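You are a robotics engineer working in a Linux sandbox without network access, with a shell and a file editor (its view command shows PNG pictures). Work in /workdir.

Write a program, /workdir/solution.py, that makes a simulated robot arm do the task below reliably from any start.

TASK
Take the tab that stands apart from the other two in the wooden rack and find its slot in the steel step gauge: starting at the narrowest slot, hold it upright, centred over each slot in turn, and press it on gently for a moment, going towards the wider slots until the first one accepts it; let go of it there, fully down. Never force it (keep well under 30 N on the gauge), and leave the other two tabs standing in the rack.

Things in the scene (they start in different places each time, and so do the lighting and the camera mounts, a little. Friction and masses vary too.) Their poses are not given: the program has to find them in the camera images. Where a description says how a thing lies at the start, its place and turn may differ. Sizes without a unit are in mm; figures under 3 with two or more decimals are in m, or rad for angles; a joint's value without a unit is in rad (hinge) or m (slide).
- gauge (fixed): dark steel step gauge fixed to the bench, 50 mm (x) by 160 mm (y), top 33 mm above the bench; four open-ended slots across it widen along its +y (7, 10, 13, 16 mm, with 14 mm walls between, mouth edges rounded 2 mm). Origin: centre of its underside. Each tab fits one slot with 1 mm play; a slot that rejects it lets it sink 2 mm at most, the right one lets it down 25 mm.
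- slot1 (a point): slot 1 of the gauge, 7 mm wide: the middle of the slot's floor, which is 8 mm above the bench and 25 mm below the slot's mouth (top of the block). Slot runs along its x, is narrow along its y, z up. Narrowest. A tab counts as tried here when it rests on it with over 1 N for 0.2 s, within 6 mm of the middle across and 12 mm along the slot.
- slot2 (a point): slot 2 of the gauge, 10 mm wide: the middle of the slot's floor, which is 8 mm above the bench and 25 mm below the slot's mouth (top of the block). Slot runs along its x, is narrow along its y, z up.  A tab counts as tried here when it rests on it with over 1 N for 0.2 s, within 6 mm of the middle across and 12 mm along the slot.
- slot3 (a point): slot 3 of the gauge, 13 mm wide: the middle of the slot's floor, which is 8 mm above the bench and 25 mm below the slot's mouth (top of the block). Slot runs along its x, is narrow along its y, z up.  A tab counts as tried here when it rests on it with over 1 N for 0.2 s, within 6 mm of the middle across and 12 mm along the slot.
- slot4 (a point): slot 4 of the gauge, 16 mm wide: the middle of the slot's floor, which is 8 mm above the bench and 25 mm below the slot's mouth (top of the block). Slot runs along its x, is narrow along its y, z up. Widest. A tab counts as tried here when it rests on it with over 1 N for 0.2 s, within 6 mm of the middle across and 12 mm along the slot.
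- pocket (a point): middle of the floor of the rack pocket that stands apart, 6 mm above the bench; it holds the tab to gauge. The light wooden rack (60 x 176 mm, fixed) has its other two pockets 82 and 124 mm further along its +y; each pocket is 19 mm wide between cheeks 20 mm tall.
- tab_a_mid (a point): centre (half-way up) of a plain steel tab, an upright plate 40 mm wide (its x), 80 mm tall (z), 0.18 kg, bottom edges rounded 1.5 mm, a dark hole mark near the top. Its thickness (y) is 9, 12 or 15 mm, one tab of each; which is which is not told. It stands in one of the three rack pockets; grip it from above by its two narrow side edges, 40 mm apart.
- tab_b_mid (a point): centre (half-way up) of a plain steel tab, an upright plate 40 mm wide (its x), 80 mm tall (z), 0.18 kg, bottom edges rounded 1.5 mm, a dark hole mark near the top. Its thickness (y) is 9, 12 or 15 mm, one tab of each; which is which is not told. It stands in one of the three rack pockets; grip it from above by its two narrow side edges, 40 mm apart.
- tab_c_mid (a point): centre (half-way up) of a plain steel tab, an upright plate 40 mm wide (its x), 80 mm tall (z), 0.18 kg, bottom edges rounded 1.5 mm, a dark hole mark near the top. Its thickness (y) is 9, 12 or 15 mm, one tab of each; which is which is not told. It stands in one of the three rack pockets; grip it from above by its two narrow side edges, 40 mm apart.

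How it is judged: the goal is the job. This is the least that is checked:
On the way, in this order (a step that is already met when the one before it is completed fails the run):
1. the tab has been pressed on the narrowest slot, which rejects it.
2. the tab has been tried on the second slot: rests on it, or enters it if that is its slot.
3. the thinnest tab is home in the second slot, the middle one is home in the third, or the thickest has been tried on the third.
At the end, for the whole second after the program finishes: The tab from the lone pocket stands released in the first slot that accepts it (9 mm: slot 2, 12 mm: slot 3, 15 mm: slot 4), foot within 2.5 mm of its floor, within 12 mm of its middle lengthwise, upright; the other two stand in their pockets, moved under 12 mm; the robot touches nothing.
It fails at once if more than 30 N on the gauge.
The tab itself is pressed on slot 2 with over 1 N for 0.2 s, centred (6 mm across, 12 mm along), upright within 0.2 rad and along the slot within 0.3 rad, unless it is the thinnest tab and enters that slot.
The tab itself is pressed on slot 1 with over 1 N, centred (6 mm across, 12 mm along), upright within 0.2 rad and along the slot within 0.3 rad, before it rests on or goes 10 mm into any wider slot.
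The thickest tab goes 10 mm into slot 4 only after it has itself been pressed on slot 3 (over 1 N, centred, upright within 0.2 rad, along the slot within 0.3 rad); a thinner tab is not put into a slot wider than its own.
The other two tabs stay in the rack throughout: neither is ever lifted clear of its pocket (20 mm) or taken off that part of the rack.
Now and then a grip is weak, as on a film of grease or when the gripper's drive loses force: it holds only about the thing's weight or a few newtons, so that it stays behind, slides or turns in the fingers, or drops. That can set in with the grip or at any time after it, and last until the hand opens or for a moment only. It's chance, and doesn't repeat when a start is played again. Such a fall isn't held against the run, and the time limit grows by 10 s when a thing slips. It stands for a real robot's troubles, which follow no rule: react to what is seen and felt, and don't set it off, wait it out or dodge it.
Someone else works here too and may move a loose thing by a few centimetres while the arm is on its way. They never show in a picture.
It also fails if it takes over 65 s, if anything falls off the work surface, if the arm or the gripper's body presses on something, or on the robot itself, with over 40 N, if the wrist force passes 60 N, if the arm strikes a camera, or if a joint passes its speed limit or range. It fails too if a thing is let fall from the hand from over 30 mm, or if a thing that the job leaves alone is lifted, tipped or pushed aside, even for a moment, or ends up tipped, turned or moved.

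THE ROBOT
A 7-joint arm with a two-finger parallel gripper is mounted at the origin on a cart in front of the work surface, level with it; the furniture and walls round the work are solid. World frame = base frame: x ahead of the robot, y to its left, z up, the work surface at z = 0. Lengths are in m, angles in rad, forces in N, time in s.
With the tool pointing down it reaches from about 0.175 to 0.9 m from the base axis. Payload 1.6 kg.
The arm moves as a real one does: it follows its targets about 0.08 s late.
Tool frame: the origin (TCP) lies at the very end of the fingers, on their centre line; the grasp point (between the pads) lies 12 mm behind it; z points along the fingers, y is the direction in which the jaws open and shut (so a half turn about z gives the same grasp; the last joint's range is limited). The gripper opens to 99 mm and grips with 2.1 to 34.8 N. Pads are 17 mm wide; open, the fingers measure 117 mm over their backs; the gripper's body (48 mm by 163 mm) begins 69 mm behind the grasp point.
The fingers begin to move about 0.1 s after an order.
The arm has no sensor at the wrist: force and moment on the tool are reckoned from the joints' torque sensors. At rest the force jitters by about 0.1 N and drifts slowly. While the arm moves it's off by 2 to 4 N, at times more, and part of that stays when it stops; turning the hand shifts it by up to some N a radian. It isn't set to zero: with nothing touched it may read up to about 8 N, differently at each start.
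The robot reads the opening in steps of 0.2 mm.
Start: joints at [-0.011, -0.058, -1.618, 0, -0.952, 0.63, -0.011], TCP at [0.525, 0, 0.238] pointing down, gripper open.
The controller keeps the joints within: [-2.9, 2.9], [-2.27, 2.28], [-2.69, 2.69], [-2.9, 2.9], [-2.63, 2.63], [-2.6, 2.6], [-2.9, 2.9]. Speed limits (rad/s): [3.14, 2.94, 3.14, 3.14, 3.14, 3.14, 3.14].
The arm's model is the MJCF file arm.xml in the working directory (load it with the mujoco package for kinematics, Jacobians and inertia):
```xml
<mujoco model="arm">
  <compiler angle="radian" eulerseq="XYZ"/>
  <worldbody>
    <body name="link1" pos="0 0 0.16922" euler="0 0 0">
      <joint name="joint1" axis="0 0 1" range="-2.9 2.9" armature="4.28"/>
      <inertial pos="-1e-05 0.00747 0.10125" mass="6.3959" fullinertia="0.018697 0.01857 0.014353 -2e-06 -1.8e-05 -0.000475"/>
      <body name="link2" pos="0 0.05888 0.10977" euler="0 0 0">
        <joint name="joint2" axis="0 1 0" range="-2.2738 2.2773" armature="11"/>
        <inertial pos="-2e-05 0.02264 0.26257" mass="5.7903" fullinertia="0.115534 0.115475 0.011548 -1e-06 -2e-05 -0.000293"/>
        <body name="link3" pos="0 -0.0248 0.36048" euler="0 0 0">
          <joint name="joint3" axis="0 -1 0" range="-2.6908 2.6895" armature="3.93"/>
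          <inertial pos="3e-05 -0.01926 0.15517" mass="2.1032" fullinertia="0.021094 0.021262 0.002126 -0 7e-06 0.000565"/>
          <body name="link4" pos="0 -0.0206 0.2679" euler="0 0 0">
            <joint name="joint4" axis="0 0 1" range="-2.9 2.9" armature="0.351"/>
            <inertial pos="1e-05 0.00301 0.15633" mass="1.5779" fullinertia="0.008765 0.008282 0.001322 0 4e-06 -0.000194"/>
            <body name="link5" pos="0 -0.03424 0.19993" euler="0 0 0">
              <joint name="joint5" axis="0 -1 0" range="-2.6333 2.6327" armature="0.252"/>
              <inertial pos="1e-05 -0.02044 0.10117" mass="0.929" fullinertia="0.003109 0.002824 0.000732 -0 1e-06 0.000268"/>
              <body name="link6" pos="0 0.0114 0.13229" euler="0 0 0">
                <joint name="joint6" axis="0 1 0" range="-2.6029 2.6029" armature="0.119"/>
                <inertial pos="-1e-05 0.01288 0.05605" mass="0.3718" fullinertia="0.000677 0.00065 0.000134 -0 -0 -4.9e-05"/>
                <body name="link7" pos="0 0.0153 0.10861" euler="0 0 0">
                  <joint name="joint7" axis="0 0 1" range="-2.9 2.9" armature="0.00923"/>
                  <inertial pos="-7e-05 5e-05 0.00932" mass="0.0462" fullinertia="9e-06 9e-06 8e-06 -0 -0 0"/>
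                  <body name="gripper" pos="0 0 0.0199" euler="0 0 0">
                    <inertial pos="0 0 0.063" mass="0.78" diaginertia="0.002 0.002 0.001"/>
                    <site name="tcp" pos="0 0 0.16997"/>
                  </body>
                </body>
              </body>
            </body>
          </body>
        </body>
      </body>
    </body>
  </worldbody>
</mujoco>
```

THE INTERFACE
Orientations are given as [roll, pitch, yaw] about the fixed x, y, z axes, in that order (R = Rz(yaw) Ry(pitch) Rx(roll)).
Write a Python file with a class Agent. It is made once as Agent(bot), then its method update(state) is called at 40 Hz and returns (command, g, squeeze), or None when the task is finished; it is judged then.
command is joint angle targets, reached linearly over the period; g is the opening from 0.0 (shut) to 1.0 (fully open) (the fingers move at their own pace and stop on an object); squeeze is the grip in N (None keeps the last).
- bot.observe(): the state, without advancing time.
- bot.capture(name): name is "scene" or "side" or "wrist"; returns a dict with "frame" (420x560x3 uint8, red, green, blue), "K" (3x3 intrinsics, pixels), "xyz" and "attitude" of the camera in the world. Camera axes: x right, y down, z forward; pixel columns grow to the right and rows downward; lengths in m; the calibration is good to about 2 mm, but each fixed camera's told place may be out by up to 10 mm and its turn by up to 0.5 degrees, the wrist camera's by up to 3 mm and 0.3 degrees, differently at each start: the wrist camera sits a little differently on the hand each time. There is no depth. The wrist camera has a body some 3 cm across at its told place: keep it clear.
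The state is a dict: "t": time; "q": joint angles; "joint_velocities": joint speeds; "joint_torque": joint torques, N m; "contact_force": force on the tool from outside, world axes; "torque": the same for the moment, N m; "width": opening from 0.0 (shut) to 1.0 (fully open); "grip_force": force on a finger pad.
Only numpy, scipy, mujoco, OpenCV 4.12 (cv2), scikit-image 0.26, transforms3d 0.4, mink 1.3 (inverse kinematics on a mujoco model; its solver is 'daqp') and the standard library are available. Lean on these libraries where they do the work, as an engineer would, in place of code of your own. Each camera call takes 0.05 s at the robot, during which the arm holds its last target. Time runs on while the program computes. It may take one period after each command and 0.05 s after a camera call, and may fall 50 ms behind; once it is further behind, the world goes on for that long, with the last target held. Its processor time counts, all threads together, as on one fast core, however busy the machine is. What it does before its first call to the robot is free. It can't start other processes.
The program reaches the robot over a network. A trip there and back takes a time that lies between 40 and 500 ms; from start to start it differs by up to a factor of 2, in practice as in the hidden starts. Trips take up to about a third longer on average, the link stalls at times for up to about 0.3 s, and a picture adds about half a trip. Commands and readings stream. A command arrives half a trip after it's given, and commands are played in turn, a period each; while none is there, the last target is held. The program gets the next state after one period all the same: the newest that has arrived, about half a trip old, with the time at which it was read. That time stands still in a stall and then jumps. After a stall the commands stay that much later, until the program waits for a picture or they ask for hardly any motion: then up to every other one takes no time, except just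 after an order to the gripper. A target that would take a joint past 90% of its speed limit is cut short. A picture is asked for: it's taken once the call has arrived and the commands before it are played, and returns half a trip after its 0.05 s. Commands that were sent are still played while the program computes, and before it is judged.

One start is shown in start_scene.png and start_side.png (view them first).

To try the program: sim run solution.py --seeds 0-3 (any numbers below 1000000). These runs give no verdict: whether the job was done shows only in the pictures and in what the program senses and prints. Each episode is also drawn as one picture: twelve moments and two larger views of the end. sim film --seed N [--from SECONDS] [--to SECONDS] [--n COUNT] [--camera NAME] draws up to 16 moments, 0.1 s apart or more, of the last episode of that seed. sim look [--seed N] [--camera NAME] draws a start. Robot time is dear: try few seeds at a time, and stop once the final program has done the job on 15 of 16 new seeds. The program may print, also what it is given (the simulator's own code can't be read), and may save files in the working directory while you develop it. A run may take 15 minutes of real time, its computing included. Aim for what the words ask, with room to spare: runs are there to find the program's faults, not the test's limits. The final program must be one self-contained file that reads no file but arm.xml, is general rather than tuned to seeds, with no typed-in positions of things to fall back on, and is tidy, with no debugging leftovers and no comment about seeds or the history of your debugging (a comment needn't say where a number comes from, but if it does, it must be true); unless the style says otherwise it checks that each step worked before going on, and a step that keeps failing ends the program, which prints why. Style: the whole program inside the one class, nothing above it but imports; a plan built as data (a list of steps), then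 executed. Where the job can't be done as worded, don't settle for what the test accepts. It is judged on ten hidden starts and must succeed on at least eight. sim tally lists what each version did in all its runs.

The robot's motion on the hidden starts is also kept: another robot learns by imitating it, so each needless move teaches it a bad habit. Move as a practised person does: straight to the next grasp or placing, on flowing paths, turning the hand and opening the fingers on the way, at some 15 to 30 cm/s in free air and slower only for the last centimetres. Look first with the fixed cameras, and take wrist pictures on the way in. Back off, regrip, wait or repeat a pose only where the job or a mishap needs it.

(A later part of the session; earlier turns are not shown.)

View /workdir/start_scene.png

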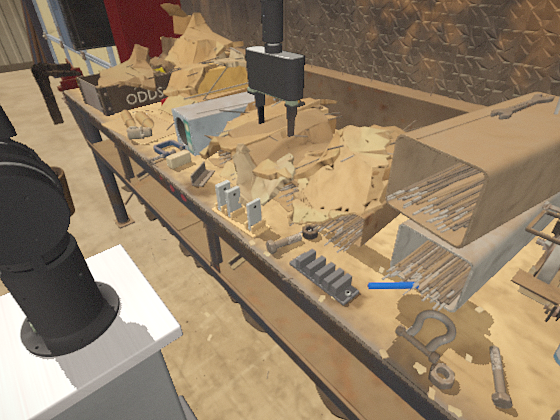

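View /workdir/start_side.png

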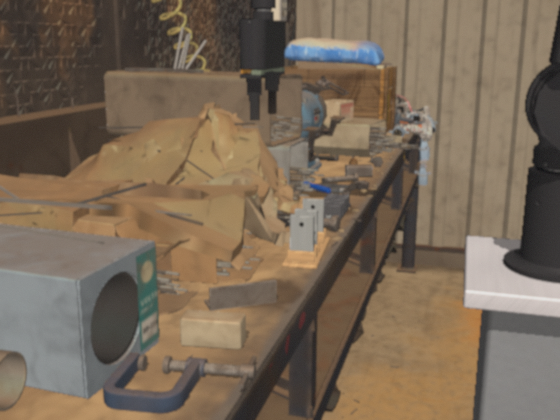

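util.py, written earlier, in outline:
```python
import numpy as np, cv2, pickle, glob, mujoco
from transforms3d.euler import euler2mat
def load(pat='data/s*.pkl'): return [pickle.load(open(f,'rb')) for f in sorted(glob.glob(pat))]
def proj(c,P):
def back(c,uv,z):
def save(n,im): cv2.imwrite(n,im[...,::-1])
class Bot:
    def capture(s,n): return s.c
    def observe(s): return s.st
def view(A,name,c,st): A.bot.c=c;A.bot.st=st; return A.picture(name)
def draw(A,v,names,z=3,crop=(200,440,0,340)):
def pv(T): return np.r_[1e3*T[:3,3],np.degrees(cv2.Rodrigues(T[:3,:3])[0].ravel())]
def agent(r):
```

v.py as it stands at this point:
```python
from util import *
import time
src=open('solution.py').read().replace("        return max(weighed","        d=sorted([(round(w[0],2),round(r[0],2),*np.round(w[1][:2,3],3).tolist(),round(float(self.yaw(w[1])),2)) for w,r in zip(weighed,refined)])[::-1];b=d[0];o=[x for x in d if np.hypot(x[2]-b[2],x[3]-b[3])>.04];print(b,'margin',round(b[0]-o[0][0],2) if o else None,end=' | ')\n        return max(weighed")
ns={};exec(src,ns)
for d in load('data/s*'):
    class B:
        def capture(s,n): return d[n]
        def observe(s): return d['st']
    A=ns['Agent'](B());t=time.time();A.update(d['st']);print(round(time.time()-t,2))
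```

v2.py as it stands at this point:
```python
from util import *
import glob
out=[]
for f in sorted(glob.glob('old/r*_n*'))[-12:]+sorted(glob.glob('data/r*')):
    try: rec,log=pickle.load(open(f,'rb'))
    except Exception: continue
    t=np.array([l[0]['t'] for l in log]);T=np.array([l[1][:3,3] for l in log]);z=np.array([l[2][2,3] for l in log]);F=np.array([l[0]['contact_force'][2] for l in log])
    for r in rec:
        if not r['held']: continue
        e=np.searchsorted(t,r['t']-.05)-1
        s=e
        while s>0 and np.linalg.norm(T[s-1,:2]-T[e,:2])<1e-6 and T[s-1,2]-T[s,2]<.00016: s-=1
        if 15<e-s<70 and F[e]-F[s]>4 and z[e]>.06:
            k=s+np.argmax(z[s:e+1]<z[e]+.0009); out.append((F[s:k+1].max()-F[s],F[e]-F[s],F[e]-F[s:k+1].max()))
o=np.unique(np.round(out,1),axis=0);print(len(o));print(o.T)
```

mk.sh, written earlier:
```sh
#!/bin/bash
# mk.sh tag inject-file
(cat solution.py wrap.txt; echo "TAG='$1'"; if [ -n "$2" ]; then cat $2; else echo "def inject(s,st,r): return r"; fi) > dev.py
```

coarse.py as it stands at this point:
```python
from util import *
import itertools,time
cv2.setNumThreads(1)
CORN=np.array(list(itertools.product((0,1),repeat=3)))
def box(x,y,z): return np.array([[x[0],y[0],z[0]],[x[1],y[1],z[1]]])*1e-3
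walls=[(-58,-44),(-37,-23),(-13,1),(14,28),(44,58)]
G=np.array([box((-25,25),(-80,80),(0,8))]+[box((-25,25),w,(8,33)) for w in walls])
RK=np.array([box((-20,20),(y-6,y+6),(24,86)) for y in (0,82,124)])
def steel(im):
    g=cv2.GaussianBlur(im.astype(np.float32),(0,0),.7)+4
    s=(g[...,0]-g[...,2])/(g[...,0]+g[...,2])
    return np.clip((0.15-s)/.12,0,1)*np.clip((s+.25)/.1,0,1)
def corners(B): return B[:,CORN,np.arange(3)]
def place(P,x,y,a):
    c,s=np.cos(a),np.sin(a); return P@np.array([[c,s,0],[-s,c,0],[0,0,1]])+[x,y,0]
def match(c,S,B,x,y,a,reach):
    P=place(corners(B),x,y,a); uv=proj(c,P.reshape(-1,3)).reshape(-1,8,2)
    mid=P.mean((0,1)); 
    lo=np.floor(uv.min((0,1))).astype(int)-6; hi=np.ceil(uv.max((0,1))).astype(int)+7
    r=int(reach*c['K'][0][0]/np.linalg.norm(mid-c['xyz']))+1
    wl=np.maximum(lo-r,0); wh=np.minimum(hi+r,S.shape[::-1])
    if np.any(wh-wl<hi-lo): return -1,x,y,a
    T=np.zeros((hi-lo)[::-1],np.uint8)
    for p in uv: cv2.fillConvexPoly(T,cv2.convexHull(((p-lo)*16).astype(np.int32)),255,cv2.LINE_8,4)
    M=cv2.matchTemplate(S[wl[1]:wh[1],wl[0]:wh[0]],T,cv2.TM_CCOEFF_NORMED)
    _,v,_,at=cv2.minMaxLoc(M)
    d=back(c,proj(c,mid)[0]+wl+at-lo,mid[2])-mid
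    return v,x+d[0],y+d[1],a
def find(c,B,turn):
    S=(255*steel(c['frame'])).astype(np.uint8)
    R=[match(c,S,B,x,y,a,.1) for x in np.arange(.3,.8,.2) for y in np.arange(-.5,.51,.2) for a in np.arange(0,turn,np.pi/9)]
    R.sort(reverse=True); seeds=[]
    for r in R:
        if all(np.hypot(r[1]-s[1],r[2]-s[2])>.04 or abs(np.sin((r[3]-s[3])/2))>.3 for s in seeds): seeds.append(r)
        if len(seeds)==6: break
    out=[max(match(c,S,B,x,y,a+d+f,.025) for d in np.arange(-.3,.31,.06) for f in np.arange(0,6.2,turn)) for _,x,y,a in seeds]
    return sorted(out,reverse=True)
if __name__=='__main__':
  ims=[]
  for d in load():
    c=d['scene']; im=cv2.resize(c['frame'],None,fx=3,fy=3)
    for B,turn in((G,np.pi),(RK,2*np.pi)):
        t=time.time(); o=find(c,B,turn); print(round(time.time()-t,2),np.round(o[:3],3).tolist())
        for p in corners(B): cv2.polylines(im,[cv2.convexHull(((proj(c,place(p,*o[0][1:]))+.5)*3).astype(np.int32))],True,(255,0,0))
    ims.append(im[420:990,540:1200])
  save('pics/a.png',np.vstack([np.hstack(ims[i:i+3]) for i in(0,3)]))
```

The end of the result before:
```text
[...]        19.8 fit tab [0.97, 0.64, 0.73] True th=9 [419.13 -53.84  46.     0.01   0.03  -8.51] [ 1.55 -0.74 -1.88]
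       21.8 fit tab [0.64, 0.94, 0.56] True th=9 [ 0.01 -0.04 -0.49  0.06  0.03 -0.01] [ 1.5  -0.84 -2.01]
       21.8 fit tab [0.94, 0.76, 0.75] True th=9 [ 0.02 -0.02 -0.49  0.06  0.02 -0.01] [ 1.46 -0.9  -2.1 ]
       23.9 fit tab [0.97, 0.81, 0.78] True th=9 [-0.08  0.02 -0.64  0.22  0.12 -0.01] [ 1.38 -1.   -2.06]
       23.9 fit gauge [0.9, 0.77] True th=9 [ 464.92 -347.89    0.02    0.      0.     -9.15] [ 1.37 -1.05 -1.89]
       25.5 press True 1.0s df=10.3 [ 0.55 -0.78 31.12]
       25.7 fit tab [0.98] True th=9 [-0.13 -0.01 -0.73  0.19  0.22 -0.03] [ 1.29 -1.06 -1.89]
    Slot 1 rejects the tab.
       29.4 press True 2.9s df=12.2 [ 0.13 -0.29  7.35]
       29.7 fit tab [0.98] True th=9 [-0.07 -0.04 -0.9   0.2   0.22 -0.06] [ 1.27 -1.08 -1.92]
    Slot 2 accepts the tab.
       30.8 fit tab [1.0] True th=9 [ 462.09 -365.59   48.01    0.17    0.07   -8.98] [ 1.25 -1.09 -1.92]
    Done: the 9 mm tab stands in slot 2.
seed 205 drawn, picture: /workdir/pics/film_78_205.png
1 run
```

```bash
cd /workdir; sim run solution.py --seeds 300-307 | grep -v -e drawn -e printed; sim run solution.py --seeds 308-315 | grep -v -e drawn -e printed
python - <<'E'
import cv2,glob,numpy as np
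ims=[]
for s in range(300,316):
    im=cv2.imread(glob.glob(f'pics/film_*_{s}.png')[0]);a=np.hstack([im[740:1040,250:430],im[790:1090,790:1040]]).copy()
    a=(255*(a/255)**.7).astype(np.uint8);cv2.putText(a,str(s),(5,20),0,.7,(0,255,0),2);ims.append(a)
cv2.imwrite('pics/a.png',np.vstack([np.hstack(ims[i:i+4]) for i in range(0,16,4)]))
E
```

View /workdir/pics/a.png

```text
seed 300: ran (18.12 s, 0.56 s of it while the program computed)
  peaks (forces smoothed over 0.04 s; joint_speed as a share of its limit): {'wrist_N': 7.3, 'joint_speed': 0.62}
    Slot 1 rejects the tab.
    Slot 2 rejects the tab.
    Slot 3 rejects the tab.
    Slot 4 accepts the tab.
    Done: the 15 mm tab stands in slot 4.
seed 301: ran (14.11 s, 0.56 s of it while the program computed)
  peaks (forces smoothed over 0.04 s; joint_speed as a share of its limit): {'wrist_N': 9.53, 'joint_speed': 0.59}
    Slot 1 rejects the tab.
    Slot 2 accepts the tab.
    Done: the 9 mm tab stands in slot 2.
seed 302: ran (12.83 s, 0.84 s of it while the program computed)
  peaks (forces smoothed over 0.04 s; joint_speed as a share of its limit): {'wrist_N': 31.69, 'joint_speed': 0.61}
    7.2 s, try_slot: the hand has met something
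    9.6 s, try_slot: the tab did not bear squarely on slot 1
    10.0 s, try_slot: the hand has met something
    11.5 s, try_slot: the hand has met something
    Giving up: the hand has met something.
seed 303: ran (16.62 s, 0.71 s of it while the program computed)
  peaks (forces smoothed over 0.04 s; joint_speed as a share of its limit): {'wrist_N': 7.73, 'joint_speed': 0.66}
    Slot 1 rejects the tab.
    Slot 2 rejects the tab.
    Slot 3 accepts the tab.
    Done: the 12 mm tab stands in slot 3.
seed 304: ran (16.4 s, 0.57 s of it while the program computed)
  peaks (forces smoothed over 0.04 s; joint_speed as a share of its limit): {'wrist_N': 9.35, 'joint_speed': 0.6}
    Slot 1 rejects the tab.
    Slot 2 rejects the tab.
    Slot 3 accepts the tab.
    Done: the 12 mm tab stands in slot 3.
seed 305: ran (14.17 s, 0.52 s of it while the program computed)
  peaks (forces smoothed over 0.04 s; joint_speed as a share of its limit): {'wrist_N': 7.98, 'joint_speed': 0.61}
    Slot 1 rejects the tab.
    Slot 2 accepts the tab.
    Done: the 9 mm tab stands in slot 2.
seed 306: ran (17.8 s, 0.58 s of it while the program computed)
  peaks (forces smoothed over 0.04 s; joint_speed as a share of its limit): {'wrist_N': 7.55, 'joint_speed': 0.64}
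    Slot 1 rejects the tab.
    Slot 2 rejects the tab.
    Slot 3 rejects the tab.
    Slot 4 accepts the tab.
    Done: the 15 mm tab stands in slot 4.
seed 307: ran (14.17 s, 0.68 s of it while the program computed)
  peaks (forces smoothed over 0.04 s; joint_speed as a share of its limit): {'wrist_N': 7.35, 'joint_speed': 0.65}
    Slot 1 rejects the tab.
    Slot 2 accepts the tab.
    Done: the 9 mm tab stands in slot 2.
8 run
seed 308: ran (13.18 s, 0.48 s of it while the program computed)
  peaks (forces smoothed over 0.04 s; joint_speed as a share of its limit): {'wrist_N': 9.22, 'joint_speed': 0.66}
    Slot 1 rejects the tab.
    Slot 2 accepts the tab.
    Done: the 9 mm tab stands in slot 2.
seed 309: ran (9.55 s, 0.88 s of it while the program computed)
  peaks (forces smoothed over 0.04 s; joint_speed as a share of its limit): {'wrist_N': 2.66, 'joint_speed': 0.56}
    6.6 s, carry: the gauge is not where it seemed to be
    7.1 s, carry: the gauge is not where it seemed to be
    7.6 s, carry: the gauge is not where it seemed to be
    8.1 s, carry: the gauge is not where it seemed to be
    Giving up: the gauge is not where it seemed to be.
seed 310: ran (15.91 s, 0.58 s of it while the program computed)
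  peaks (forces smoothed over 0.04 s; joint_speed as a share of its limit): {'wrist_N': 8.09, 'joint_speed': 0.73}
    Slot 1 rejects the tab.
    Slot 2 rejects the tab.
    Slot 3 accepts the tab.
    Done: the 12 mm tab stands in slot 3.
seed 311: ran (42.35 s, 2.49 s of it while the program computed)
  peaks (forces smoothed over 0.04 s; joint_speed as a share of its limit): {'wrist_N': 8.57, 'joint_speed': 0.57}
    4.5 s, lift: the tab has slipped in the fingers
    9.3 s, lift: the tab has slipped in the fingers
    The grip is weak: taking the tab afresh.
    19.5 s, try_slot: the tab did not bear squarely on slot 1
    The grip is weak: taking the tab afresh.
    Slot 1 rejects the tab.
    The grip is weak: taking the tab afresh.
    29.9 s, try_slot: the tab did not bear squarely on slot 2
    The grip is weak: taking the tab afresh.
    35.3 s, try_slot: the tab did not bear squarely on slot 2
    Slot 2 accepts the tab.
    Done: the 9 mm tab stands in slot 2.
seed 312: ran (15.96 s, 0.56 s of it while the program computed)
  peaks (forces smoothed over 0.04 s; joint_speed as a share of its limit): {'wrist_N': 7.14, 'joint_speed': 0.66}
    Slot 1 rejects the tab.
    Slot 2 rejects the tab.
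    Slot 3 accepts the tab.
    Done: the 12 mm tab stands in slot 3.
seed 313: ran (18.13 s, 0.57 s of it while the program computed)
  peaks (forces smoothed over 0.04 s; joint_speed as a share of its limit): {'wrist_N': 6.36, 'joint_speed': 0.59}
    Slot 1 rejects the tab.
    Slot 2 rejects the tab.
    Slot 3 rejects the tab.
    Slot 4 accepts the tab.
    Done: the 15 mm tab stands in slot 4.
seed 314: ran (17.87 s, 0.57 s of it while the program computed)
  peaks (forces smoothed over 0.04 s; joint_speed as a share of its limit): {'wrist_N': 10.52, 'joint_speed': 0.71}
    Slot 1 rejects the tab.
    Slot 2 rejects the tab.
    Slot 3 rejects the tab.
    Slot 4 accepts the tab.
    Done: the 15 mm tab stands in slot 4.
seed 315: ran (18.77 s, 0.74 s of it while the program computed)
  peaks (forces smoothed over 0.04 s; joint_speed as a share of its limit): {'wrist_N': 8.22, 'joint_speed': 0.55}
    Slot 1 rejects the tab.
    Slot 2 rejects the tab.
    Slot 3 rejects the tab.
    Slot 4 accepts the tab.
    Done: the 15 mm tab stands in slot 4.
8 run
```

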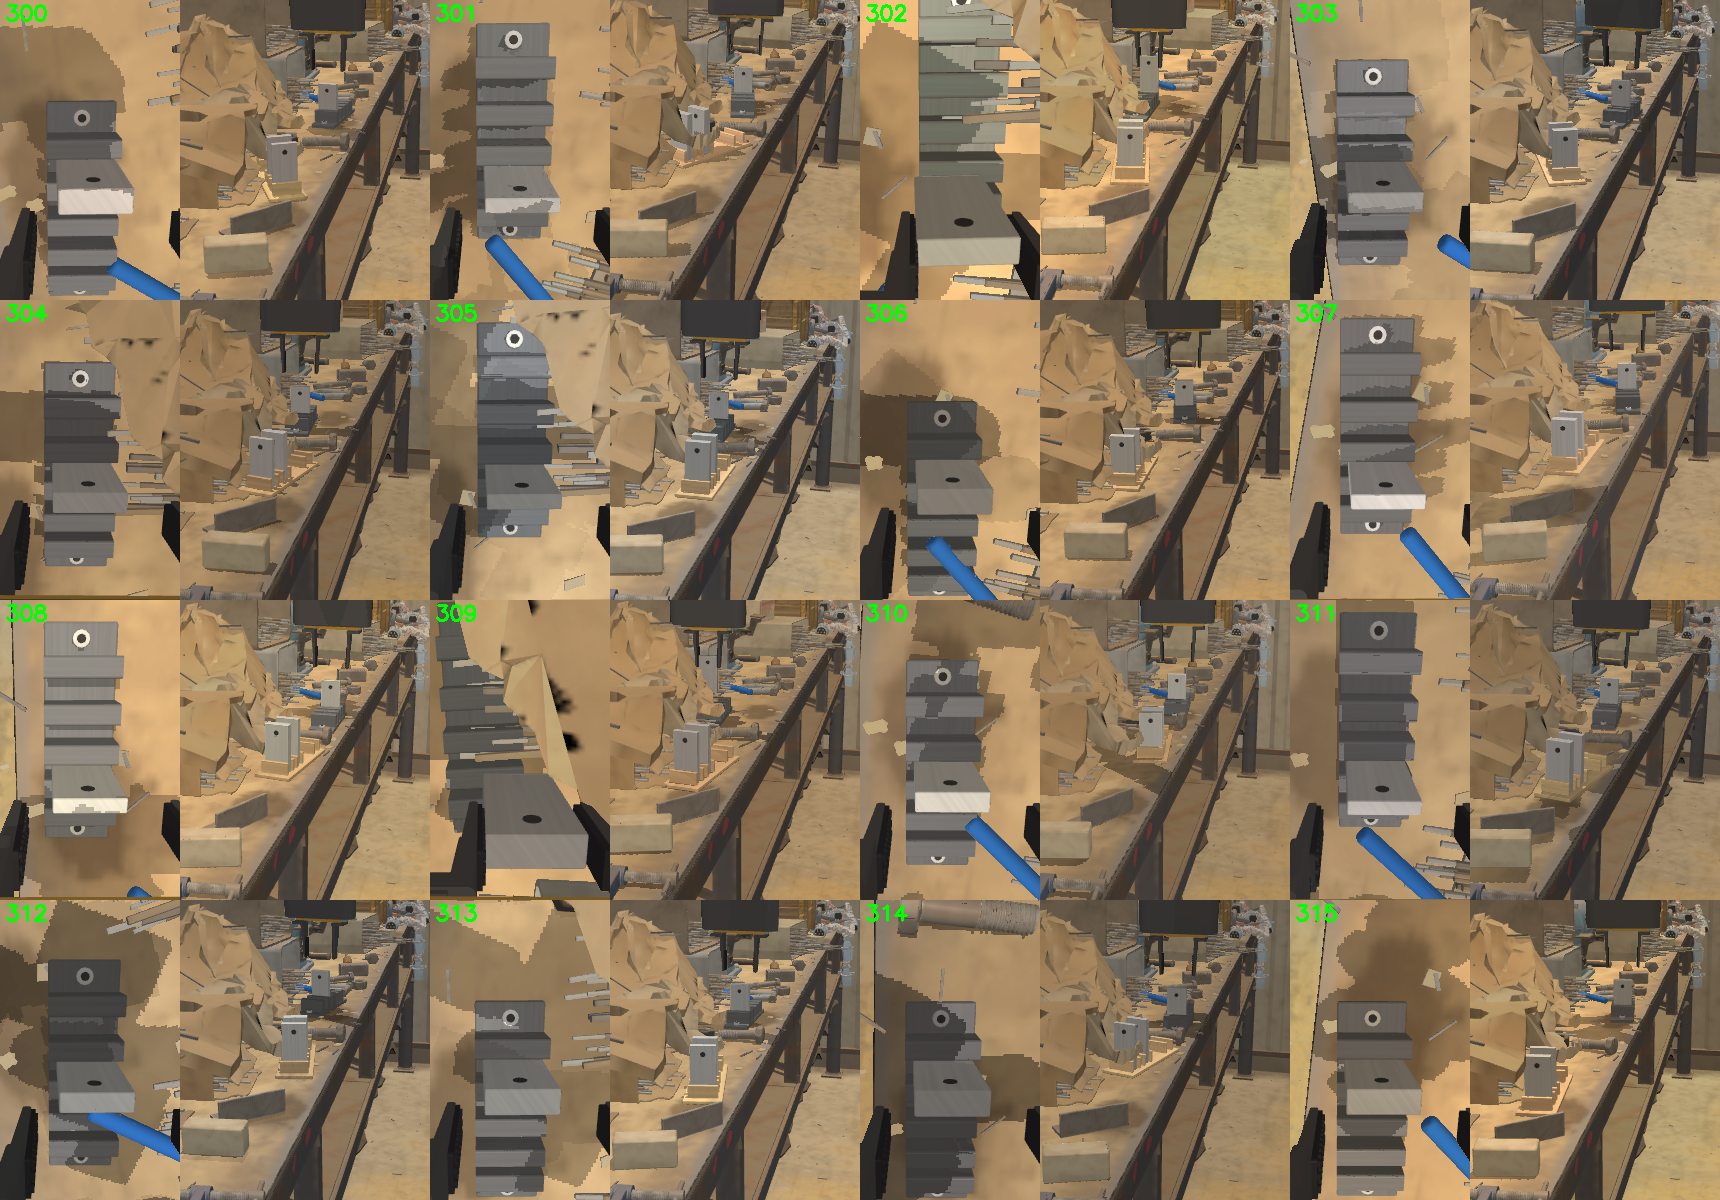

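```bash
cd /workdir; mv data/r* old/; ./mk.sh n; sim run dev.py --seeds 302,309,311 | grep -v drawn
cat > v.py <<'E'
from util import *
ims=[]
for rec,log in load('data/r*'):
    g=[x for x in rec if x['name']=='gauge'][0];print(log[-1][0]['t'])
    ims.append(np.hstack([draw(agent(x),f32(x['view']),n,2,(180,480,0,360)) for x,n in((rec[0],['tab']),(rec[2],['tab']),(g,['gauge','tab']))]))
save('pics/a.png',np.vstack(ims))
E
python v.py
```

View /workdir/pics/a.png

```text
seed 302: ran (13.11 s, 1.0 s of it while the program computed)
  peaks (forces smoothed over 0.04 s; joint_speed as a share of its limit): {'wrist_N': 32.78, 'joint_speed': 0.62}
  printed:
       2.9 fit tab [0.59, 0.59, 0.29] True th=9 [468.16  52.39  46.     0.01  -0.01  12.13] [ 0.03 -0.14  0.46]
       4.7 fit tab [0.62, 0.64, 0.63] True th=9 [-0.01 -0.06 -0.32  0.04  0.06 -0.  ] [0.19 0.09 1.15]
       4.7 fit tab [0.65, 0.88, 0.73] True th=12 [-0.19 -1.09 -1.36 -0.19  0.   -0.02] [0.31 0.75 0.09]
       6.7 fit tab [0.73, 0.9, 0.71] True th=12 [-0.16 -1.15 -1.63 -0.25  0.01 -0.04] [ 0.24  0.71 -0.16]
       6.7 fit gauge [0.82, 0.67] True th=12 [ 516.34 -235.25   -0.01   -0.     -0.      1.36] [ 0.24  0.74 -0.39]
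    7.1 s, try_slot: the hand has met something
       7.6 fit tab [0.85] False th=12 [-0.17 -1.14 -1.49 -0.25  0.02 -0.04] [ 0.24  0.74 -0.39]
       7.6 fit tab [0.85, 0.81, 0.83, 0.79, 0.83, 0.84] True th=12 [-0.18 -0.96 -1.85  0.31  0.06 -0.05] [ 0.16  0.72 -0.44]
       8.3 fit tab [0.79] False th=12 [-0.18 -0.96 -1.85  0.31  0.06 -0.05] [ 0.16  0.72 -0.44]
       8.3 fit tab [0.91, 0.49, 0.76, 0.41, 0.63, 0.48] True th=12 [-0.14 -1.38 -1.78 -0.37  0.07 -0.06] [ 0.11  0.7  -0.47]
       9.8 press True 0.9s df=6.3 [-8.7   2.85 31.6 ]
       9.9 fit tab [0.88] True th=12 [-0.11 -1.38 -1.8  -0.32  0.08 -0.07] [ 0.08  0.65 -0.48]
       9.9 fit gauge [0.81, 0.67] True th=12 [ 516.36 -235.35   -0.     -0.     -0.      1.34] [ 0.14  0.64 -0.39]
    9.9 s, try_slot: the tab did not bear squarely on slot 1
    10.3 s, try_slot: the hand has met something
       10.9 fit tab [0.87] True th=12 [-0.06 -1.41 -2.   -0.33  0.11 -0.08] [ 0.1   0.62 -0.43]
       11.4 fit tab [0.88] True th=12 [-0.02 -1.46 -2.1  -0.32  0.13 -0.08] [ 0.06  0.57 -0.47]
    11.7 s, try_slot: the hand has met something
    Giving up: the hand has met something.
seed 309: ran (9.52 s, 0.88 s of it while the program computed)
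  peaks (forces smoothed over 0.04 s; joint_speed as a share of its limit): {'wrist_N': 2.65, 'joint_speed': 0.56}
  printed:
       2.5 fit tab [0.5, 0.67, 0.75] True th=15 [439.16  79.07  46.     0.    -0.    -8.66] [-0.19  0.37 -1.84]
       4.5 fit tab [0.98, 0.96, 0.56] True th=15 [-2.48 -0.04 -0.43 -0.06 -0.   -0.02] [-0.97  0.15 -2.31]
       4.5 fit tab [0.77, 0.79, 0.98] True th=15 [-2.47 -0.03 -0.41 -0.05  0.   -0.02] [-1.02  0.15 -2.42]
       6.6 fit tab [0.75, 0.74, 0.95] True th=15 [-2.41 -0.05 -0.65  0.01 -0.   -0.03] [-1.1   0.04 -2.52]
       6.6 fit gauge [0.09, 0.1] False th=15 [ 537.56 -208.72    0.      0.      0.      0.  ] [-1.1   0.04 -2.52]
    6.6 s, carry: the gauge is not where it seemed to be
       7.1 fit tab [0.74, 0.76, 0.95] True th=15 [-2.38 -0.07 -0.75  0.05 -0.01 -0.04] [-1.14 -0.02 -2.58]
       7.1 fit gauge [0.21, 0.07] False th=15 [ 537.56 -208.72    0.      0.      0.      0.  ] [-1.14 -0.02 -2.58]
    7.1 s, carry: the gauge is not where it seemed to be
       7.6 fit tab [0.75, 0.75, 0.95] True th=15 [-2.37 -0.08 -0.82  0.08 -0.01 -0.04] [-1.17 -0.06 -2.61]
       7.6 fit gauge [0.2, 0.12] False th=15 [ 537.56 -208.72    0.      0.      0.      0.  ] [-1.17 -0.06 -2.61]
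    7.6 s, carry: the gauge is not where it seemed to be
       8.1 fit tab [0.75, 0.76, 0.96] True th=15 [-2.35 -0.09 -0.86  0.09 -0.01 -0.05] [-1.18 -0.08 -2.63]
       8.1 fit gauge [0.19, 0.06] False th=15 [ 537.56 -208.72    0.      0.      0.      0.  ] [-1.18 -0.08 -2.63]
    8.1 s, carry: the gauge is not where it seemed to be
    Giving up: the gauge is not where it seemed to be.
seed 311: ran (51.64 s, 2.22 s of it while the program computed)
  peaks (forces smoothed over 0.04 s; joint_speed as a share of its limit): {'wrist_N': 14.74, 'joint_speed': 0.76}
  printed:
       2.5 fit tab [0.58, 0.41, 0.41] True th=9 [422.66  66.69  46.     0.01   0.01  -9.81] [-0.15  0.37 -1.95]
       4.5 fit tab [0.76, 0.71, 0.48] True th=9 [-2.46  0.04 -0.56  0.11 -0.   -0.01] [-1.55  0.07 -3.61]
       4.5 fit tab [0.76, 0.74, 0.73] False th=9 [-2.46  0.04 -0.56  0.11 -0.   -0.01] [-1.55  0.07 -3.61]
       4.5 fit tab [0.75, 0.75, 0.73, 0.96, 0.99, 0.89, 0.91, 0.75] True th=9 [-1.95 -0.87 -2.38  0.59  0.15 -0.17] [-1.65  0.06 -3.65]
    4.5 s, lift: the tab has slipped in the fingers
       6.8 press True 1.6s df=11.4 [-34.51 378.14   3.69]
       7.1 fit tab [0.88, 0.58, 0.56] True th=9 [-1.96 -0.86 -2.5   0.62  0.22 -0.15] [-1.77  0.04 -3.68]
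       8.0 fit tab [0.56, 0.33, 0.33] False th=9 [-0.   -0.92 -2.53  0.61  0.   -0.  ] [-1.77  0.04 -3.68]
       8.0 fit tab [0.33, 0.31, 0.31] False th=9 [-0.   -0.92 -2.53  0.61  0.   -0.  ] [-1.77  0.04 -3.68]
       8.0 fit tab [0.59, 0.3, 0.29, 0.71, 0.78, 0.74, 0.8, 0.79] True th=9 [-0.43 -4.31 -7.12  1.24  0.31 -0.17] [-1.93  0.01 -3.71]
       9.0 fit tab [0.71, 0.47, 0.47] False th=9 [-0.43 -4.31 -7.12  1.24  0.31 -0.17] [-1.93  0.01 -3.71]
       9.0 fit tab [0.88, 0.63, 0.61, 0.81, 0.83, 0.79, 0.85, 0.88] True th=9 [-0.49 -3.83 -7.61  2.41  0.38 -0.2 ] [-2.06 -0.   -3.81]
       11.4 fit tab [0.89, 0.71, 0.7] True th=9 [-0.53 -3.87 -7.41  2.27  0.46 -0.22] [-2.23  0.11 -3.91]
       11.4 fit gauge [0.84, 0.58] True th=9 [ 467.07 -272.41    0.01    0.      0.      5.49] [-2.22  0.09 -3.73]
       13.3 press False 1.2s df=1.0 [ 0.01 -0.01 31.49]
       13.5 fit tab [0.87] True th=9 [-0.55 -3.81 -7.13  2.2   0.51 -0.23] [-2.32  0.19 -3.86]
    The grip is weak: taking the tab afresh.
    14.5 s, try_slot: the fingers closed on nothing
       16.1 fit tab [0.9, 0.86, 0.72, 0.76, 0.58] True th=9 [ 472.34 -391.33    1.94   90.14    1.41   -1.4 ] [-2.31  0.18 -3.85]
       18.9 fit tab [0.92, 0.91, 0.85, 0.88, 0.79] True th=9 [ 476.16 -392.32    5.52    2.   -134.35  118.12] [-2.32  0.18 -3.88]
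       21.0 fit tab [0.86, 0.74, 0.56] True th=9 [ -2.09  -2.75  13.69 -73.54   0.11  -0.03] [-2.66  0.05 -3.81]
       21.0 fit tab [0.85] True th=9 [ -1.92  -2.68  13.63 -73.54   0.11  -0.03] [-2.87 -0.01 -3.78]
    21.0 s, lift: the tab sits askew in the fingers
       24.2 fit tab [0.79] False th=9 [ -1.92  -2.68  13.63 -73.54   0.11  -0.03] [-2.87 -0.01 -3.78]
       24.2 fit tab [0.84, 0.75, 0.6, 0.73, 0.77, 0.67] True th=9 [ -2.13  -2.86  14.29 -72.7    0.12   0.01] [-2.74  0.01 -3.63]
       31.2 press False 6.0s df=6.9 [-11.12 382.9    6.61]
       31.4 fit tab [0.74] False th=9 [ -2.13  -2.86  14.29 -72.7    0.12   0.01] [-2.74  0.01 -3.63]
       31.4 fit tab [0.82, 0.4, 0.39, 0.42, 0.38, 0.33] True th=9 [ -2.16  -2.2   14.37 -71.59   0.1    0.09] [-2.7   0.01 -3.6 ]
       33.9 fit tab [0.65] True th=9 [420.51  67.55  46.    -0.     0.01  -7.61] [-2.72  0.01 -3.64]
       35.8 fit tab [0.76, 0.4, 0.48] True th=9 [-2.46 -0.09 -0.57  0.28 -0.06 -0.  ] [-2.69 -0.09 -3.71]
       35.8 fit tab [0.81] False th=9 [-2.46 -0.09 -0.57  0.28 -0.06 -0.  ] [-2.69 -0.09 -3.71]
       35.8 fit tab [0.76, 0.75, 0.98, 0.98, 0.82, 0.83] True th=9 [-1.97 -1.2  -3.07  0.92  0.12  0.08] [-2.73 -0.11 -3.7 ]
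    35.8 s, lift: the tab has slipped in the fingers
       38.1 press True 1.6s df=9.2 [-13.44 383.26   3.11]
       38.4 fit tab [0.91] True th=9 [-1.95 -1.19 -3.05  0.95  0.18  0.09] [-2.78 -0.14 -3.7 ]
       39.3 fit tab [0.61, 0.37, 0.42] True th=9 [-2.43 -1.69 -2.18  1.4   0.04  0.  ] [-2.82 -0.36 -3.57]
       39.3 fit tab [0.63] False th=9 [-2.43 -1.69 -2.18  1.4   0.04  0.  ] [-2.82 -0.36 -3.57]
       39.3 fit tab [0.86, 0.6, 0.85, 0.76, 0.75, 0.62] True th=9 [-2.43 -1.42 -3.14  3.06  0.05  0.02] [-2.86 -0.4  -3.58]
       40.3 fit tab [0.85] False th=9 [-2.43 -1.42 -3.14  3.06  0.05  0.02] [-2.86 -0.4  -3.58]
       40.3 fit tab [0.94, 0.95, 0.83, 0.76, 0.75, 0.76] True th=9 [-2.06 -1.99 -3.3   2.36  0.09  0.08] [-2.93 -0.42 -3.59]
       42.6 fit tab [0.67] False th=9 [-2.06 -1.99 -3.3   2.36  0.09  0.08] [-2.93 -0.42 -3.59]
       42.6 fit tab [0.71, 0.73, 0.7, 0.73, 0.7, 0.74] True th=9 [-1.82 -2.48 -3.21  1.92  0.11  0.08] [-2.95 -0.43 -3.59]
       44.4 press True 1.2s df=6.1 [ 0.82 -0.68 29.52]
       44.6 fit tab [0.9] True th=9 [-1.82 -2.48 -3.54  1.92  0.18  0.07] [-3.01 -0.45 -3.62]
    Slot 1 rejects the tab.
       48.9 press True 3.5s df=10.7 [ 0.39 -1.02  4.52]
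       49.1 fit tab [0.91] True th=9 [-1.82 -2.49 -3.83  1.95  0.22  0.07] [-3.05 -0.48 -3.64]
    Slot 2 accepts the tab.
       50.2 fit tab [0.95] True th=9 [ 468.93 -290.85   47.63    1.16    0.04    5.41] [-3.07 -0.5  -3.68]
    Done: the 9 mm tab stands in slot 2.
3 run
7.8083
11.7167
49.9667
```

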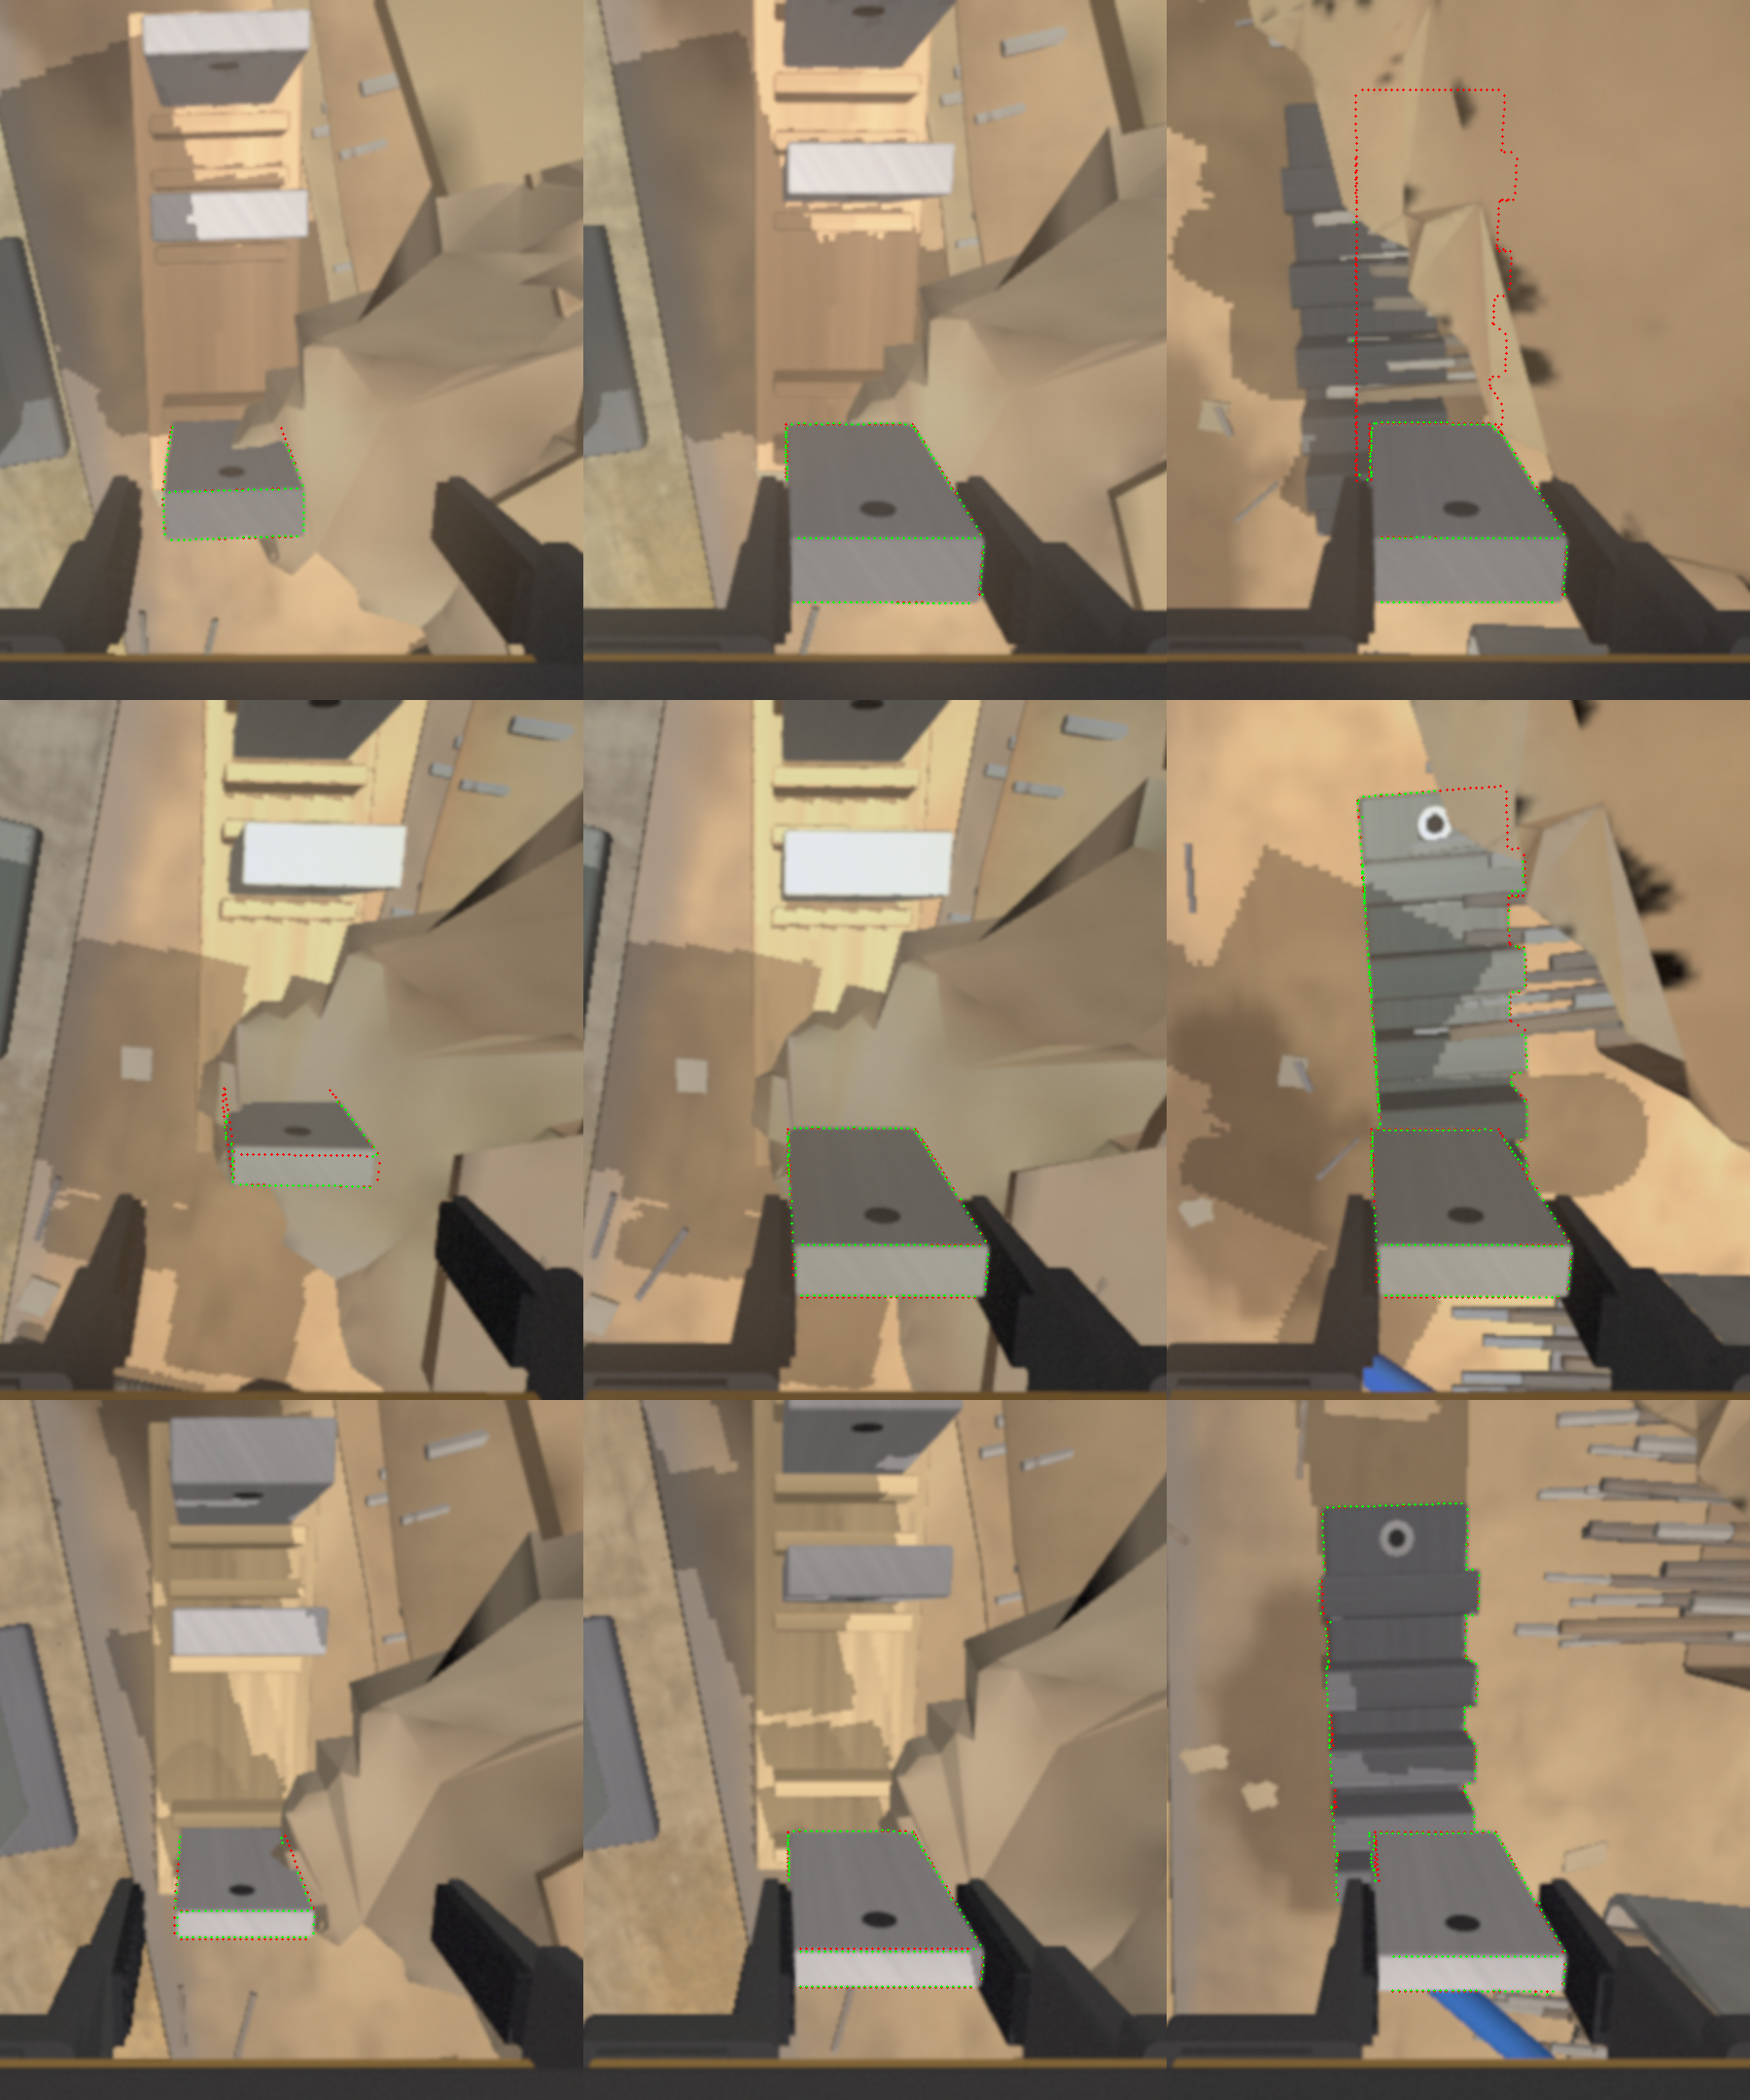

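```bash
cd /workdir; cat > v2.py <<'E'
from util import *
rec,log=load('data/r*')[1]
for st,T,H in log[::2]:
    if 6<st['t']<7.4 or 8.3<st['t']<10: print(round(st['t'],2),1e3*T[:3,3],1e3*H[:3,3],st['contact_force'],st['torque'])
E
python v2.py; sim film --seed 302 --from 9.7 --to 9.7 --n 1 --camera scene; sim film --seed 302 --from 9.7 --to 9.7 --n 1 --camera side;  sim film --seed 302 --from 9.7 --to 9.7 --n 1 --camera wrist; python -c "
import cv2,glob,numpy as np,os
f=sorted(glob.glob('pics/part_*_302.png'),key=os.path.getmtime)[-3:];cv2.imwrite('pics/a.png',np.hstack([cv2.resize(cv2.imread(x),(660,495)) for x in f]))"
```

View /workdir/pics/a.png

```text
6.03 [ 504.67 -229.51  103.25] [ 497.91 -187.36  102.76] [-0.32  3.38  0.5 ] [-0.36 -0.05  0.01]
6.08 [ 505.92 -239.2   103.28] [ 499.73 -201.85  102.63] [-2.65  3.07 -0.73] [-0.42 -0.33  0.16]
6.13 [ 506.97 -247.29  103.31] [ 501.4  -215.1   102.51] [-0.78  2.6  -0.51] [-0.37 -0.11  0.05]
6.18 [ 507.81 -253.79  103.33] [ 502.85 -226.92  102.35] [-2.81  4.35 -1.11] [-0.6  -0.36  0.16]
6.23 [ 508.45 -258.72  103.34] [ 504.15 -237.21  102.23] [-2.44  4.86 -1.29] [-0.68 -0.31  0.13]
6.28 [ 508.9  -262.21  103.35] [ 505.29 -245.84  102.14] [-2.37  4.33 -2.87] [-0.73 -0.3   0.13]
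6.33 [ 509.19 -264.4   103.36] [ 506.37 -252.73  102.17] [-1.27  5.04 -1.55] [-0.74 -0.17  0.08]
6.38 [ 509.34 -265.55  103.36] [ 507.3  -257.91  102.28] [-1.43  3.85 -0.49] [-0.5  -0.18  0.08]
6.43 [ 509.39 -265.95  103.36] [ 508.03 -261.59  102.49] [-0.82  3.77 -0.09] [-0.46 -0.12  0.05]
6.48 [ 509.39 -265.99  103.36] [ 508.54 -263.93  102.73] [-1.42  3.7  -0.63] [-0.46 -0.19  0.09]
6.79 [ 509.53 -266.13  103.22] [ 509.27 -265.54  103.57] [-0.82  4.85 -0.58] [-0.49 -0.09  0.04]
6.84 [ 510.26 -266.92  102.43] [ 509.29 -265.56  103.6 ] [-0.71  4.76 -0.68] [-0.49 -0.08  0.04]
6.89 [ 511.69 -268.47  100.88] [ 509.3  -265.55  103.6 ] [-0.78  4.97 -0.54] [-0.51 -0.1   0.03]
6.94 [ 513.54 -270.46   98.89] [ 509.51 -265.67  103.66] [-1.19  5.26 -0.75] [-0.54 -0.09  0.06]
6.99 [ 515.36 -272.43   96.87] [ 510.18 -266.17  103.51] [-1.57  5.24 -0.84] [-0.5  -0.11  0.07]
7.04 [ 516.71 -273.88   94.79] [ 511.53 -267.49  102.77] [-0.74  5.91 -0.24] [-0.56 -0.03  0.02]
7.09 [ 513.17 -269.39  101.24] [ 513.17 -269.39  101.21] [-19.68   5.78   7.48] [-0.35 -1.19  0.37]
7.14 [ 513.17 -269.39  101.96] [ 511.59 -270.14   98.52] [-24.14   6.66   7.4 ] [-0.15 -0.23  0.3 ]
7.19 [ 513.17 -269.39  103.99] [ 510.35 -270.99   95.3 ] [-24.91   9.8    6.59] [-0.36 -0.05  0.48]
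7.24 [ 513.17 -269.39  107.12] [ 510.39 -270.64   94.03] [-4.78  2.69 -1.89] [-0.33 -0.12  0.1 ]
7.29 [ 513.17 -269.39  110.64] [ 511.4  -269.87   96.63] [-2.24  2.88 -1.3 ] [-0.2  -0.29  0.13]
7.34 [ 513.17 -269.39  113.69] [ 512.47 -269.65  101.03] [-2.56  3.   -1.28] [-0.3  -0.24  0.11]
7.39 [ 513.17 -269.39  115.58] [ 512.96 -269.65  105.62] [-2.09  0.98 -2.39] [-0.12 -0.1   0.07]
8.5 [ 517.3  -267.18  103.3 ] [ 512.79 -264.87  102.28] [-12.26   6.23  -0.86] [-0.34  0.52  0.11]
8.55 [ 517.32 -268.41  101.88] [ 512.77 -264.86  102.27] [-12.23   6.21  -0.83] [-0.34  0.52  0.12]
8.6 [ 517.34 -270.24   99.79] [ 512.79 -264.89  102.27] [-12.68   6.08  -0.87] [-0.35  0.53  0.1 ]
8.65 [ 517.37 -272.15   97.53] [ 512.78 -265.    102.19] [-14.97   8.77   4.6 ] [-0.26  0.3   0.27]
8.7 [ 517.39 -273.62   95.18] [ 512.68 -265.26  101.6 ] [-17.56  10.97   4.42] [-0.09  0.14  0.47]
8.75 [ 517.4  -274.33   93.  ] [ 512.23 -265.86  100.12] [-20.97  13.37   4.39] [-0.09  0.01  0.66]
8.8 [ 517.41 -274.43   91.33] [ 511.32 -267.06   97.77] [-23.39   9.85   4.84] [0.   0.01 0.49]
8.85 [ 517.41 -274.43   90.27] [ 510.43 -269.2    95.01] [-24.81   9.82   5.25] [-0.18  0.04  0.48]
8.9 [ 517.41 -274.43   89.98] [ 509.77 -270.7    92.29] [-27.57  10.09   6.35] [-0.27 -0.12  0.49]
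8.95 [ 517.41 -274.43   89.88] [ 509.5  -271.51   90.28] [-27.88  10.56   6.86] [-0.44 -0.08  0.4 ]
9.0 [ 517.41 -274.43   89.66] [ 509.43 -271.83   88.96] [-29.19   7.27   7.75] [-0.17 -0.2   0.36]
9.05 [ 517.41 -274.43   89.39] [ 509.5  -271.98   88.4 ] [-27.57   6.77   5.32] [-0.27 -0.02  0.26]
9.1 [ 517.41 -274.43   89.09] [ 509.55 -272.02   88.19] [-27.25   6.42   4.39] [-0.28  0.    0.24]
9.15 [ 517.41 -274.43   88.79] [ 509.58 -272.05   88.08] [-27.79   6.4    4.84] [-0.28 -0.03  0.26]
9.2 [ 517.41 -274.43   88.49] [ 509.6  -272.08   88.02] [-28.6    6.91   5.44] [-0.32 -0.12  0.28]
9.25 [ 517.41 -274.43   88.21] [ 509.64 -272.1    87.95] [-29.73   7.02   6.6 ] [-0.28 -0.22  0.33]
9.3 [ 517.41 -274.43   87.98] [ 509.68 -272.14   87.92] [-30.59   7.4    7.7 ] [-0.29 -0.27  0.35]
9.35 [ 517.41 -274.43   87.76] [ 509.7  -272.14   87.84] [-31.07   7.9    7.76] [-0.3  -0.3   0.39]
9.4 [ 517.41 -274.43   87.55] [ 509.7  -272.14   87.67] [-31.06   7.55   8.34] [-0.21 -0.31  0.39]
9.45 [ 517.41 -274.43   87.36] [ 509.72 -272.16   87.49] [-30.39   7.96   8.33] [-0.28 -0.21  0.38]
9.5 [ 517.41 -274.43   87.23] [ 509.68 -272.17   87.37] [-30.3    7.92  10.78] [-0.3   0.07  0.37]
9.55 [ 517.41 -274.43   87.12] [ 509.69 -272.14   87.34] [-30.34   7.9   11.3 ] [-0.3   0.14  0.37]
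9.6 [ 517.41 -274.43   87.04] [ 509.7  -272.15   87.37] [-30.66   7.97  11.91] [-0.3   0.17  0.38]
9.65 [ 517.41 -274.43   86.97] [ 509.71 -272.17   87.37] [-30.97   8.02  12.47] [-0.3   0.18  0.38]
9.7 [ 517.41 -274.43   86.92] [ 509.7  -272.15   87.35] [-31.14   8.07  12.74] [-0.3   0.17  0.38]
9.75 [ 517.41 -274.43   86.88] [ 509.7  -272.14   87.35] [-31.31   8.07  12.93] [-0.3   0.19  0.38]
9.8 [ 517.41 -274.43   86.89] [ 509.7  -272.17   87.35] [-31.56   8.11  13.19] [-0.3   0.18  0.39]
picture: /workdir/pics/part_4_302.png
picture: /workdir/pics/part_5_302.png
picture: /workdir/pics/part_6_302.png
```

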